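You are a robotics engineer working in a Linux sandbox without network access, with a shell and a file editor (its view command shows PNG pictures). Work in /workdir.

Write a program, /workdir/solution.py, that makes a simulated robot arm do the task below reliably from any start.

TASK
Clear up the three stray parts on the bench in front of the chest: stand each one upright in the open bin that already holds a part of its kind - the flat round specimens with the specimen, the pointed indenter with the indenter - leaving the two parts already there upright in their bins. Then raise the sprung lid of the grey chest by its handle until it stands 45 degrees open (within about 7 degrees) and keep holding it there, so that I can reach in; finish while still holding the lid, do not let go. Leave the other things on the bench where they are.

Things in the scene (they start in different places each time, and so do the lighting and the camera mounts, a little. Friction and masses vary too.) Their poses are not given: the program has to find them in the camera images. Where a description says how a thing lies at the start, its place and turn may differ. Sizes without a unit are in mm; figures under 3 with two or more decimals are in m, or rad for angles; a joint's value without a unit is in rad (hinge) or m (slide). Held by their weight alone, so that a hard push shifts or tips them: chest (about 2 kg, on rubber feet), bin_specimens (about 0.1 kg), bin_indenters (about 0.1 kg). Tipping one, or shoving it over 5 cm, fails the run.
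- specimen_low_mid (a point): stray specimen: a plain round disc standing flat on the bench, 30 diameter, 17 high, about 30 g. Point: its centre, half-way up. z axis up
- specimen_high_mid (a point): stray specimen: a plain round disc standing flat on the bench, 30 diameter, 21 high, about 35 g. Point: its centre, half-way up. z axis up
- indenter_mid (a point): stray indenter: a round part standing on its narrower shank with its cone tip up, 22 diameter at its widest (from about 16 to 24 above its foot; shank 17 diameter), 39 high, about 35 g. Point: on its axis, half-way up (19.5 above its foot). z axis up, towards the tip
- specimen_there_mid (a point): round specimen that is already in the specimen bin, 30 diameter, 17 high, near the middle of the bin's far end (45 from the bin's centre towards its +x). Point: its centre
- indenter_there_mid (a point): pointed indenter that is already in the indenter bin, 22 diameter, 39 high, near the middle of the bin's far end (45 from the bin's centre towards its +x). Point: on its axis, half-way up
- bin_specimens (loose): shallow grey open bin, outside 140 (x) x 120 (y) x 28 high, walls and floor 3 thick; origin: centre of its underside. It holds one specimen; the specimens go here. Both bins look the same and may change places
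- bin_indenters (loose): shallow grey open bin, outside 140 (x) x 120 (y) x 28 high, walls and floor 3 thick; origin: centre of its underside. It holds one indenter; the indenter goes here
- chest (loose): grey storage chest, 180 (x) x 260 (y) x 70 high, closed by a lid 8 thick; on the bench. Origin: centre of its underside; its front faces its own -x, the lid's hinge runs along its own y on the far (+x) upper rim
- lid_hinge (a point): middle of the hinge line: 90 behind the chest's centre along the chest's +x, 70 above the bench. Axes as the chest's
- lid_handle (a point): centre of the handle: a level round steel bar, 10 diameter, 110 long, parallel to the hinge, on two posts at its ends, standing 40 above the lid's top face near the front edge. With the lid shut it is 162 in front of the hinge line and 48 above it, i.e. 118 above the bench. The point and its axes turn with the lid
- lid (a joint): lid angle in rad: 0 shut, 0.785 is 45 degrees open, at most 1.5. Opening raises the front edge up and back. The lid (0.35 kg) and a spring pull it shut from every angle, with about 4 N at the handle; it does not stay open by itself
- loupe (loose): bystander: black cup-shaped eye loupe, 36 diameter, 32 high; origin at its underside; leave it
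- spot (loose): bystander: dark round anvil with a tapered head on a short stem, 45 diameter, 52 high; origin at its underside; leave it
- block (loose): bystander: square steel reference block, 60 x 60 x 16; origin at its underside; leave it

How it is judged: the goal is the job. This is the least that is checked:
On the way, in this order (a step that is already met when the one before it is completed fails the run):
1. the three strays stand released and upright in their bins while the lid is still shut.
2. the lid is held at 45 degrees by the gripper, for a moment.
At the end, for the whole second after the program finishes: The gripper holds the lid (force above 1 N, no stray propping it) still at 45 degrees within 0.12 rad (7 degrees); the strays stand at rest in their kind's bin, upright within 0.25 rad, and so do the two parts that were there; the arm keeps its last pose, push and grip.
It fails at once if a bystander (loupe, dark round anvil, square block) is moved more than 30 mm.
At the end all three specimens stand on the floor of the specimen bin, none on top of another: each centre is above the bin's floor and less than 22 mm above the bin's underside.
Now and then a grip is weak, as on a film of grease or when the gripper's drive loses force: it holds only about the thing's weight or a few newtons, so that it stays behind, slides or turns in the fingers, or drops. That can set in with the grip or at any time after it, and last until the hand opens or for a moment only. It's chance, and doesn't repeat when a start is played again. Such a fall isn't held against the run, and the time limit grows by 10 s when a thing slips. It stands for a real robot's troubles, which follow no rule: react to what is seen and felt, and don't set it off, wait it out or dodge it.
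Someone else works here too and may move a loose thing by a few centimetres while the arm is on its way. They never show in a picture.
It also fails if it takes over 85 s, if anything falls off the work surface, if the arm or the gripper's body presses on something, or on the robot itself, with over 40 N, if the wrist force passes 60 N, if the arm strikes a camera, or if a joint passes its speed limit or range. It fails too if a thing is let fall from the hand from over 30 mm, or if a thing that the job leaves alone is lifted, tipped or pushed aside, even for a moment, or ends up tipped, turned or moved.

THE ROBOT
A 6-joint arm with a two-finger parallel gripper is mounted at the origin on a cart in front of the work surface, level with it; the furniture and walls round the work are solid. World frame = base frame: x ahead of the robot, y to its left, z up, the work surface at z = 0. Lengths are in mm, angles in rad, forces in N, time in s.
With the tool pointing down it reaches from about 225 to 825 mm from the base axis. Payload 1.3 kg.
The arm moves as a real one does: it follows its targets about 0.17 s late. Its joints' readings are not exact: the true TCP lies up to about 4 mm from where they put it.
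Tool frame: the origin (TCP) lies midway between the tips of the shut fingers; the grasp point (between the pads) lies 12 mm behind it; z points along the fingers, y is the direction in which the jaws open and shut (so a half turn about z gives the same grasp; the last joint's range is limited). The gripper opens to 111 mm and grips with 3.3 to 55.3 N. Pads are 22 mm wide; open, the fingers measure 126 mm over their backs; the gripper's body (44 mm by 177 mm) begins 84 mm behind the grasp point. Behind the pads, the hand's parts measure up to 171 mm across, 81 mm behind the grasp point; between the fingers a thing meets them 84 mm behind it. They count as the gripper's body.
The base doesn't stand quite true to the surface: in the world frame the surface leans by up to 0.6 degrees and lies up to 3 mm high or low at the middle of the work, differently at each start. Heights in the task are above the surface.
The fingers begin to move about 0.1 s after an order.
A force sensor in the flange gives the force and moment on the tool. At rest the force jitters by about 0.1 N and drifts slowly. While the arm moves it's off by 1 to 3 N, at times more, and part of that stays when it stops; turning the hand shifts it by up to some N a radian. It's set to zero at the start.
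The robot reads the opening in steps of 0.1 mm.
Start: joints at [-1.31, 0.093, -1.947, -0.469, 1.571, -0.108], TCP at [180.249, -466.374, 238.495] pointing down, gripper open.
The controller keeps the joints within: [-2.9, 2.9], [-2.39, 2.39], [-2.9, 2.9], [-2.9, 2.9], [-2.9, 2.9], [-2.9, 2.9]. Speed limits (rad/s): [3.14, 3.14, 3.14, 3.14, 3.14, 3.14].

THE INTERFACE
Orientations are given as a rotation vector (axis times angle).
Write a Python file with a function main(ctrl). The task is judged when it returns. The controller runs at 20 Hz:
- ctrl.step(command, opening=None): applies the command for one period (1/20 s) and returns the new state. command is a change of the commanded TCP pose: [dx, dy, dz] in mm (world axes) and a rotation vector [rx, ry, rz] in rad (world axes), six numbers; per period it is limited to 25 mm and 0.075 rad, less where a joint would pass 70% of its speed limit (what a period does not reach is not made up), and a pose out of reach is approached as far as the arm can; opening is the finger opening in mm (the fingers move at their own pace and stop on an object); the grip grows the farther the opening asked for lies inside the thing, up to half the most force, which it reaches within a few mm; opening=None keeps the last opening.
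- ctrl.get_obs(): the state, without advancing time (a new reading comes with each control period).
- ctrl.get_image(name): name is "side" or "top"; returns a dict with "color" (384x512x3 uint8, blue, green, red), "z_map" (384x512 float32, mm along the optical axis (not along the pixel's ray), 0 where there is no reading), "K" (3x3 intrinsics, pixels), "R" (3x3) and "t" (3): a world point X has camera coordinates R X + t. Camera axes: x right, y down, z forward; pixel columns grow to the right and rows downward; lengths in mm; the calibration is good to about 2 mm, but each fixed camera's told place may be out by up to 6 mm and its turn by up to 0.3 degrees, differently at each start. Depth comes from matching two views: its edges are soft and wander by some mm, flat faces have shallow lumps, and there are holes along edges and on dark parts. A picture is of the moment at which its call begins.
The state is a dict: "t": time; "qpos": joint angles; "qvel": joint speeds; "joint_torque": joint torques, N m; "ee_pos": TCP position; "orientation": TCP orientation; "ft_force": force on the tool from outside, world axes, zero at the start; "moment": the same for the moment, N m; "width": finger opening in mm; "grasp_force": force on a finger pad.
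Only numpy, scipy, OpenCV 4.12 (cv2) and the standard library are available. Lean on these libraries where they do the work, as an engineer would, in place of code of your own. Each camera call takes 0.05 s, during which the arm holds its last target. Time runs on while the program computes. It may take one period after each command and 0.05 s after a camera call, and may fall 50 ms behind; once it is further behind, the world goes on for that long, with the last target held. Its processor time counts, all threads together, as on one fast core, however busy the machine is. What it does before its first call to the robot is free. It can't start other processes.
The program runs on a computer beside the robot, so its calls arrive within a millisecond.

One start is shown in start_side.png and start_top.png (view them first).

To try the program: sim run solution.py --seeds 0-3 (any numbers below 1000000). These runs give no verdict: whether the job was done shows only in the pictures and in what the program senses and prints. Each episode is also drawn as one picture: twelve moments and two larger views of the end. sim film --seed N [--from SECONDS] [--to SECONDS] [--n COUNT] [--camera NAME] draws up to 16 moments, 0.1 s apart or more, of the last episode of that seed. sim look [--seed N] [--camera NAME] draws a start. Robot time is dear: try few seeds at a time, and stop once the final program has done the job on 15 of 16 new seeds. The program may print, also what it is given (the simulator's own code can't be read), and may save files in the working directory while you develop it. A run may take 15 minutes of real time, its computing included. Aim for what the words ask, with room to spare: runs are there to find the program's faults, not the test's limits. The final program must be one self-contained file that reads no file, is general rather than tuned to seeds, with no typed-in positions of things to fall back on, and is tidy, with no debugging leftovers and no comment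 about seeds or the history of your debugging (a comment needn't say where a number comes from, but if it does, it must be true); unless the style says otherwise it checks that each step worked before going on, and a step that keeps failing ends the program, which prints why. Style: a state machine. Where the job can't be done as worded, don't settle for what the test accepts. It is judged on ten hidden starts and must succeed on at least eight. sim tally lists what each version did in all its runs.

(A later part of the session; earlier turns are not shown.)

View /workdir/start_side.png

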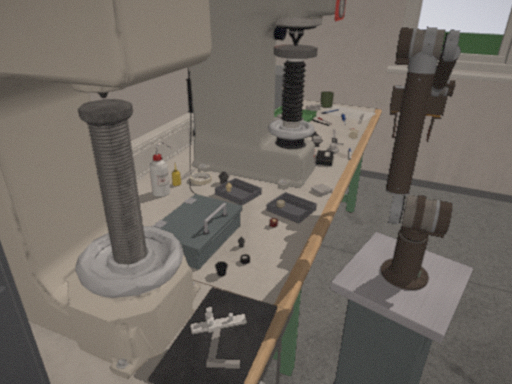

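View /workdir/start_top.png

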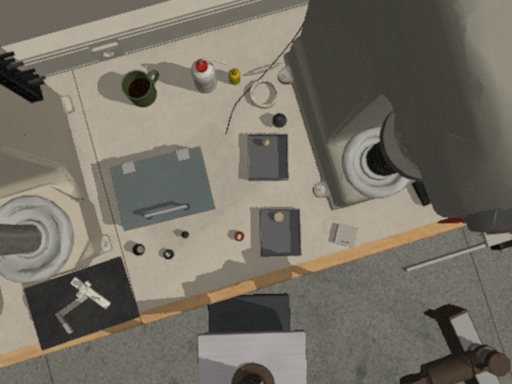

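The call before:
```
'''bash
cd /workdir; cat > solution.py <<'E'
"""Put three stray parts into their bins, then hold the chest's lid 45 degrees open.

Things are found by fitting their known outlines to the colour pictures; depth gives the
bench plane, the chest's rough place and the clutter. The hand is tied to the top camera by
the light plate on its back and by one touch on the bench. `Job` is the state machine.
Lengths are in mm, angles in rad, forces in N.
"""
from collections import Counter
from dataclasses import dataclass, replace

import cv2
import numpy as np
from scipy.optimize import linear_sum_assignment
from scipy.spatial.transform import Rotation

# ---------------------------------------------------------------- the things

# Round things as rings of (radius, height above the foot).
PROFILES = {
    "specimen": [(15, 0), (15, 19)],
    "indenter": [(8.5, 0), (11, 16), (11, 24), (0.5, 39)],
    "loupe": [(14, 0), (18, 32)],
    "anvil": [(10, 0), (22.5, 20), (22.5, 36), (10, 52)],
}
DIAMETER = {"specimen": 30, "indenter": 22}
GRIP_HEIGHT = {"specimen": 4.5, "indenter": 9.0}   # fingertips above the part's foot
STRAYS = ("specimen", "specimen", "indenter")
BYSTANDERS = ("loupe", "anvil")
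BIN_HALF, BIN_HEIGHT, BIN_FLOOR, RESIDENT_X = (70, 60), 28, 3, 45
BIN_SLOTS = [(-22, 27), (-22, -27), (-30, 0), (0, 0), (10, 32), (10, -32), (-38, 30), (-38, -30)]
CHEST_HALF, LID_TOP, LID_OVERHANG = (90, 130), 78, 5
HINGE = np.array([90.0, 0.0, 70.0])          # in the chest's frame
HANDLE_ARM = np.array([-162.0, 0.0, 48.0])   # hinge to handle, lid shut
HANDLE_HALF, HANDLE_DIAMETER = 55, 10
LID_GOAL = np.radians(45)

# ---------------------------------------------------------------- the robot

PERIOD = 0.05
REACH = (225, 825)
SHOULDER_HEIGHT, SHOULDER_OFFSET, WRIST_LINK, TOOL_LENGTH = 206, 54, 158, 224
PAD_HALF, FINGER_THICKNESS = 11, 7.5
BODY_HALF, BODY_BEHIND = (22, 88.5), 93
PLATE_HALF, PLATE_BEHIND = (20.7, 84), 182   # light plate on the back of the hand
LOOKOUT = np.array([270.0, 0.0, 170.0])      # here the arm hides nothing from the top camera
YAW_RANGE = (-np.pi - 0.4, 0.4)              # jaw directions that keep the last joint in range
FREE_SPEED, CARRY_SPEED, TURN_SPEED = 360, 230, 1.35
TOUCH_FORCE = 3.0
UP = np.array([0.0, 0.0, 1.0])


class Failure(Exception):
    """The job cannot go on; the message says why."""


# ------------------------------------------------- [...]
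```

```text
d/g0_911493.pkl 1.21 chest 0.28[('spec', array([416., 252.]), 0.58), ('spec', array([494., 140.]), 0.57), ('inde', array([448.,  48.]), 0.56), ('loup', array([444., 325.]), 0.54), ('anvi', array([734., -75.]), 0.45)]
[420. 150.   0.]
   (array([416.5 , 251.5 ,   4.5 ,  -2.75,   0.  ]), 80, 15, array([428.47, -55.62,   7.5 ,  -3.16,   0.  ]), 2, 56, array([0.01, 0.06, 0.1 , 0.  ]))
   (array([493.5 , 140.5 ,   4.5 ,  -2.75,   0.  ]), 80, 15, array([428.47, -55.62,   7.5 ,  -3.16,   0.  ]), 2, 56, array([0.01, 0.06, 0.1 , 0.  ]))
   (array([448.  ,  47.5 ,   9.  ,  -2.75,   0.  ]), 72, 15, array([595.53,  97.61,  12.  ,  -3.12,   0.  ]), 2, 49, array([0.01, 0.06, 0.1 , 0.  ]))
d/g10_265801.pkl 1.17 chest 0.20[('spec', array([469., 277.]), 0.49), ('spec', array([526., -66.]), 0.5), ('inde', array([416., 194.]), 0.49), ('loup', array([412., 336.]), 0.46), ('anvi', array([777., -31.]), 0.46)]
[460. 120.   0.]
   (array([469.  , 277.  ,   4.5 ,  -2.23,   0.  ]), 80, 15, array([393.17, -94.6 ,   7.5 ,  -3.07,   0.  ]), 2, 56, array([0.01, 0.06, 0.1 , 0.  ]))
   (array([526.  , -65.5 ,   4.5 ,  -1.44,   0.  ]), 80, 15, array([393.17, -94.6 ,   7.5 ,   0.07,   0.  ]), 2, 44, array([0.01, 0.06, 0.1 , 0.  ]))
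   (array([415.5 , 193.5 ,   9.  ,  -2.75,   0.  ]), 72, 15, array([607.96,  54.75,  12.  ,  -3.18,   0.  ]), 3, 49, array([0.01, 0.06, 0.11, 0.09]))
d/g11_266234.pkl 1.14 chest 0.21[('spec', array([440.,  46.]), 0.58), ('spec', array([496.,  88.]), 0.53), ('inde', array([349., 310.]), 0.56), ('loup', array([440., 351.]), 0.49), ('anvi', array([741., -84.]), 0.46)]
[430. 150.   0.]
   (array([440.  ,  45.5 ,   4.5 ,  -3.14,   0.  ]), 80, 15, array([626.73,  71.98,   7.5 ,  -3.05,   0.  ]), 2, 44, array([0.01, 0.06, 0.1 , 0.  ]))
   (array([496.  ,  88.5 ,   4.5 ,  -3.14,   0.  ]), 80, 15, array([626.73,  71.98,   7.5 ,  -3.05,   0.  ]), 2, 44, array([0.01, 0.06, 0.1 , 0.  ]))
   (array([349.  , 309.5 ,   9.  ,  -2.75,   0.  ]), 72, 15, array([483.44, -80.19,  12.  ,  -3.23,   0.  ]), 2, 49, array([0.01, 0.06, 0.1 , 0.  ]))
d/g12_266954.pkl 1.08 chest 0.24[('spec', array([412., 238.]), 0.53), ('spec', array([436.,  24.]), 0.54), ('inde', array([415.,  84.]), 0.54), ('loup', array([394., 318.]), 0.54), ('anvi', array([738., -42.]), 0.44)]
[390. 150.   0.]
   (array([412.  , 238.5 ,   4.5 ,  -2.75,   0.  ]), 80, 15, array([592.44,  46.81,   7.5 ,  -3.23,   0.  ]), 3, 51, array([0.01, 0.06, 0.1 , 0.09]))
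   (array([436.5 ,  23.5 ,   4.5 ,  -2.75,   0.  ]), 80, 15, array([592.44,  46.81,   7.5 ,  -3.23,   0.  ]), 2, 44, array([0.01, 0.06, 0.1 , 0.  ]))
   (array([415.  ,  84.  ,   9.  ,  -2.75,   0.  ]), 72, 15, array([399.53, -71.39,  12.  ,  -3.12,   0.  ]), 2, 49, array([0.01, 0.06, 0.1 , 0.  ]))
d/g13_278816.pkl 1.11 chest 0.20[('spec', array([410., 342.]), 0.61), ('spec', array([516., 238.]), 0.58), ('inde', array([456.,  32.]), 0.61), ('loup', array([296., 310.]), 0.57), ('anvi', array([772., -46.]), 0.49)]
[450. 200.   0.]
   (array([409.5 , 341.5 ,   4.5 ,  -2.75,   0.  ]), 80, 15, array([ 443.44, -112.19,    7.5 ,   -3.23,    0.  ]), 2, 56, array([0.01, 0.06, 0.1 , 0.  ]))
   (array([516.5 , 238.  ,   4.5 ,  -2.23,   0.  ]), 80, 15, array([ 443.44, -112.19,    7.5 ,   -3.23,    0.  ]), 3, 44, array([0.01, 0.05, 0.1 , 0.11]))
   (array([455.5 ,  31.5 ,   9.  ,  -2.75,   0.  ]), 72, 15, array([627.53, -53.39,  12.  ,  -3.12,   0.  ]), 2, 49, array([0.01, 0.06, 0.1 , 0.  ]))
d/g14_279106.pkl 1.23 chest 0.33[('spec', array([431.,  31.]), 0.56), ('spec', array([374., 219.]), 0.54), ('inde', array([507., 146.]), 0.56), ('loup', array([454., 309.]), 0.51), ('anvi', array([744.,  -6.]), 0.5)]
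[440. 130.   0.]
   (array([431.  ,  31.  ,   4.5 ,  -2.75,   0.  ]), 80, 15, array([593.62,  -8.19,   7.5 ,  -3.09,   0.  ]), 2, 44, array([0.01, 0.08, 0.11, 0.  ]))
   (array([374.5 , 219.  ,   4.5 ,  -2.75,   0.  ]), 80, 15, array([593.62,  -8.19,   7.5 ,  -3.09,   0.  ]), 2, 51, array([0.01, 0.06, 0.1 , 0.  ]))
   (array([507.  , 146.  ,   9.  ,  -1.83,   0.  ]), 72, 15, array([414.44, -78.19,  12.  ,  -3.23,   0.  ]), 2, 49, array([0.01, 0.05, 0.1 , 0.  ]))
d/g15_280572.pkl 1.26 chest 0.16[('spec', array([472., 140.]), 0.5), ('spec', array([484., 236.]), 0.47), ('inde', array([444.,  -3.]), 0.5), ('loup', array([388., 312.]), 0.46), ('anvi', array([774.,  18.]), 0.45)]
[470.  70.   0.]
   (array([472.  , 140.  ,   4.5 ,  -2.75,   0.  ]), 80, 15, array([ 415.45, -110.52,    7.5 ,   -3.26,    0.  ]), 2, 56, array([0.01, 0.06, 0.1 , 0.  ]))
   (array([483.5 , 235.5 ,   4.5 ,  -2.23,   0.  ]), 80, 15, array([ 415.45, -110.52,    7.5 ,   -3.26,    0.  ]), 2, 56, array([0.01, 0.06, 0.1 , 0.  ]))
   (array([444.  ,  -3.  ,   9.  ,  -2.75,   0.  ]), 72, 15, array([579.17,   6.4 ,  12.  ,  -3.07,   0.  ]), 2, 49, array([0.01, 0.06, 0.1 , 0.  ]))
d/g16_282776.pkl 1.20 chest 0.27[('spec', array([358., 269.]), 0.49), ('spec', array([514., -12.]), 0.49), ('inde', array([477., 174.]), 0.51), ('loup', array([410., 330.]), 0.49), ('anvi', array([776., -15.]), 0.41)]
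[430. 120.   0.]
   (array([358.  , 269.  ,   4.5 ,  -2.75,   0.  ]), 80, 15, array([631.96, -32.25,   7.5 ,  -3.18,   0.  ]), 3, 44, array([0.01, 0.06, 0.1 , 0.12]))
   (array([513.5 , -11.5 ,   4.5 ,  -2.75,   0.  ]), 80, 15, array([631.96, -32.25,   7.5 ,  -3.18,   0.  ]), 2, 44, array([0.01, 0.06, 0.1 , 0.  ]))
   (array([477.  , 174.  ,   9.  ,  -1.96,   0.  ]), 72, 15, array([ 435.73, -100.02,   12.  ,   -3.05,    0.  ]), 2, 49, array([0.01, 0.06, 0.1 , 0.  ]))
d/g1_911527.pkl 1.26 chest 0.10[('spec', array([370., 202.]), 0.61), ('spec', array([534., -29.]), 0.56), ('inde', array([402., 263.]), 0.59), ('loup', array([370., 320.]), 0.52), ('anvi', array([ 786., -118.]), 0.54)]
[430. 150.   0.]
   (array([369.5 , 201.5 ,   4.5 ,  -2.75,   0.  ]), 80, 15, array([ 398.44, -128.19,    7.5 ,   -3.23,    0.  ]), 2, 44, array([0.01, 0.06, 0.1 , 0.  ]))
   (array([534.  , -29.  ,   4.5 ,  -2.09,   0.  ]), 80, 15, array([ 398.44, -128.19,    7.5 ,   -3.23,    0.  ]), 2, 44, array([0.01, 0.06, 0.1 , 0.  ]))
   (array([402.5 , 263.  ,   9.  ,  -2.75,   0.  ]), 72, 15, array([635.53,  -9.39,  12.  ,  -3.12,   0.  ]), 3, 49, array([0.01, 0.06, 0.1 , 0.11]))
d/g2_911611.pkl 1.23 chest 0.19[('spec', array([436., 332.]), 0.53), ('spec', array([430.,   9.]), 0.47), ('inde', array([414., 143.]), 0.55), ('loup', array([400., 237.]), 0.49), ('anvi', array([747., -42.]), 0.44)]
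[350. 170.   0.]
   (array([435.5 , 332.5 ,   4.5 ,  -2.62,   0.  ]), 80, 15, array([ 403.94, -120.85,    7.5 ,   -3.25,    0.  ]), 3, 48, array([0.01, 0.06, 0.1 , 0.1 ]))
   (array([429.5 ,   9.  ,   4.5 ,  -2.75,   0.  ]), 80, 15, array([ 403.94, -120.85,    7.5 ,   -3.25,    0.  ]), 2, 44, array([0.01, 0.06, 0.1 , 0.  ]))
   (array([414.  , 143.  ,   9.  ,  -1.96,   0.  ]), 72, 15, array([582.44, -66.19,  12.  ,  -3.23,   0.  ]), 3, 49, array([0.01, 0.06, 0.1 , 0.11]))
d/g3_911770.pkl 1.22 chest 0.11[('spec', array([362., 310.]), 0.6), ('spec', array([442.,  41.]), 0.55), ('inde', array([432., 100.]), 0.55), ('loup', array([435., 300.]), 0.47), ('anvi', array([780., -46.]), 0.5)]
[400. 170.   0.]
   (array([361.5 , 310.  ,   4.5 ,  -2.62,   0.  ]), 80, 15, array([427.62, -52.19,   7.5 ,  -3.09,   0.  ]), 2, 56, array([0.01, 0.06, 0.1 , 0.  ]))
   (array([442.  ,  41.  ,   4.5 ,  -2.75,   0.  ]), 80, 15, array([427.62, -52.19,   7.5 ,  -3.09,   0.  ]), 2, 44, array([0.01, 0.06, 0.1 , 0.  ]))
   (array([432.  , 100.  ,   9.  ,  -3.14,   0.  ]), 72, 15, array([637.45, -20.52,  12.  ,  -3.26,   0.  ]), 2, 49, array([0.01, 0.06, 0.1 , 0.  ]))
d/g5_256017.pkl 1.20 chest 0.18[('spec', array([396., 209.]), 0.58), ('spec', array([421.,  30.]), 0.58), ('inde', array([490., 348.]), 0.59), ('loup', array([418., 299.]), 0.55), ('anvi', array([771.,  -8.]), 0.5)]
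[460. 180.   0.]
   (array([396.5 , 209.  ,   4.5 ,  -2.75,   0.  ]), 80, 15, array([586.45, -48.52,   7.5 ,  -3.26,   0.  ]), 3, 44, array([0.01, 0.06, 0.1 , 0.1 ]))
   (array([421.  ,  29.5 ,   4.5 ,  -2.75,   0.  ]), 80, 15, array([586.45, -48.52,   7.5 ,  -3.26,   0.  ]), 2, 44, array([0.01, 0.06, 0.1 , 0.  ]))
   (array([489.5 , 347.5 ,   9.  ,  -2.75,   0.  ]), 72, 15, array([ 395.94, -112.53,   12.  ,   -3.21,    0.  ]), 2, 49, array([0.01, 0.06, 0.1 , 0.  ]))
d/g6_256057.pkl 1.15 chest 0.19[('spec', array([446., 172.]), 0.5), ('spec', array([460.,  20.]), 0.47), ('inde', array([556.,  10.]), 0.47), ('loup', array([416., 308.]), 0.47), ('anvi', array([761., -15.]), 0.41)]
[440.  90.   0.]
   (array([446.5 , 172.  ,   4.5 ,  -1.83,   0.  ]), 80, 15, array([622.96, -75.25,   7.5 ,  -3.18,   0.  ]), 3, 44, array([0.01, 0.06, 0.1 , 0.11]))
   (array([459.5 ,  20.  ,   4.5 ,  -2.75,   0.  ]), 80, 15, array([622.96, -75.25,   7.5 ,  -3.18,   0.  ]), 2, 51, array([0.01, 0.06, 0.1 , 0.  ]))
   (array([556.  ,  10.  ,   9.  ,  -2.75,   0.  ]), 72, 15, array([ 411.73, -105.02,   12.  ,   -3.05,    0.  ]), 2, 49, array([0.01, 0.06, 0.1 , 0.  ]))
d/g7_256215.pkl 1.13 chest 0.18[('spec', array([420., 116.]), 0.57), ('spec', array([409., 236.]), 0.59), ('inde', array([420.,  20.]), 0.6), ('loup', array([408., 358.]), 0.49), ('anvi', array([754., -34.]), 0.51)]
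[370. 170.   0.]
   (array([420.  , 116.5 ,   4.5 ,  -2.75,   0.  ]), 80, 15, array([ 394.44, -112.19,    7.5 ,   -3.23,    0.  ]), 2, 56, array([0.01, 0.06, 0.1 , 0.  ]))
   (array([409.  , 235.5 ,   4.5 ,  -2.75,   0.  ]), 80, 15, array([ 394.44, -112.19,    7.5 ,   -3.23,    0.  ]), 2, 56, array([0.01, 0.06, 0.1 , 0.  ]))
   (array([419.5 ,  19.5 ,   9.  ,  -2.75,   0.  ]), 72, 15, array([557.47,  18.38,  12.  ,  -3.16,   0.  ]), 2, 49, array([0.01, 0.06, 0.1 , 0.  ]))
d/g8_258037.pkl 1.15 chest 0.14[('spec', array([437., 124.]), 0.6), ('spec', array([429.,  54.]), 0.58), ('inde', array([406., 204.]), 0.62), ('loup', array([426., 332.]), 0.55), ('anvi', array([774., -90.]), 0.53)]
[370. 150.   0.]
   (array([437.  , 124.5 ,   4.5 ,  -2.36,   0.  ]), 80, 15, array([405.73, -45.02,   7.5 ,  -3.05,   0.  ]), 2, 44, array([0.01, 0.06, 0.1 , 0.  ]))
   (array([429.  ,  53.5 ,   4.5 ,  -2.75,   0.  ]), 80, 15, array([405.73, -45.02,   7.5 ,  -3.05,   0.  ]), 2, 44, array([0.01, 0.07, 0.11, 0.  ]))
   (array([405.5 , 204.  ,   9.  ,  -2.75,   0.  ]), 72, 15, array([600.44, -66.89,  12.  ,  -3.19,   0.  ]), 3, 49, array([0.01, 0.06, 0.11, 0.11]))
d/g9_265488.pkl 1.20 chest 0.28[('spec', array([364., 244.]), 0.59), ('spec', array([489.,  96.]), 0.53), ('inde', array([413., 150.]), 0.58), ('loup', array([399., 298.]), 0.53), ('anvi', array([758., -66.]), 0.53)]
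[450. 210.   0.]
   (array([364.  , 244.  ,   4.5 ,  -3.01,   0.  ]), 80, 15, array([610.47, -17.62,   7.5 ,  -3.16,   0.  ]), 3, 56, array([0.01, 0.06, 0.1 , 0.1 ]))
   (array([489.  ,  95.5 ,   4.5 ,  -1.44,   0.  ]), 66, 15, array([610.47, -17.62,   7.5 ,  -0.02,   0.  ]), 3, 44, array([0.01, 0.06, 0.1 , 0.09]))
   (array([413.  , 150.5 ,   9.  ,  -2.75,   0.  ]), 72, 15, array([406.44,   3.11,  12.  ,  -3.19,   0.  ]), 2, 49, array([0.01, 0.06, 0.1 , 0.  ]))
```

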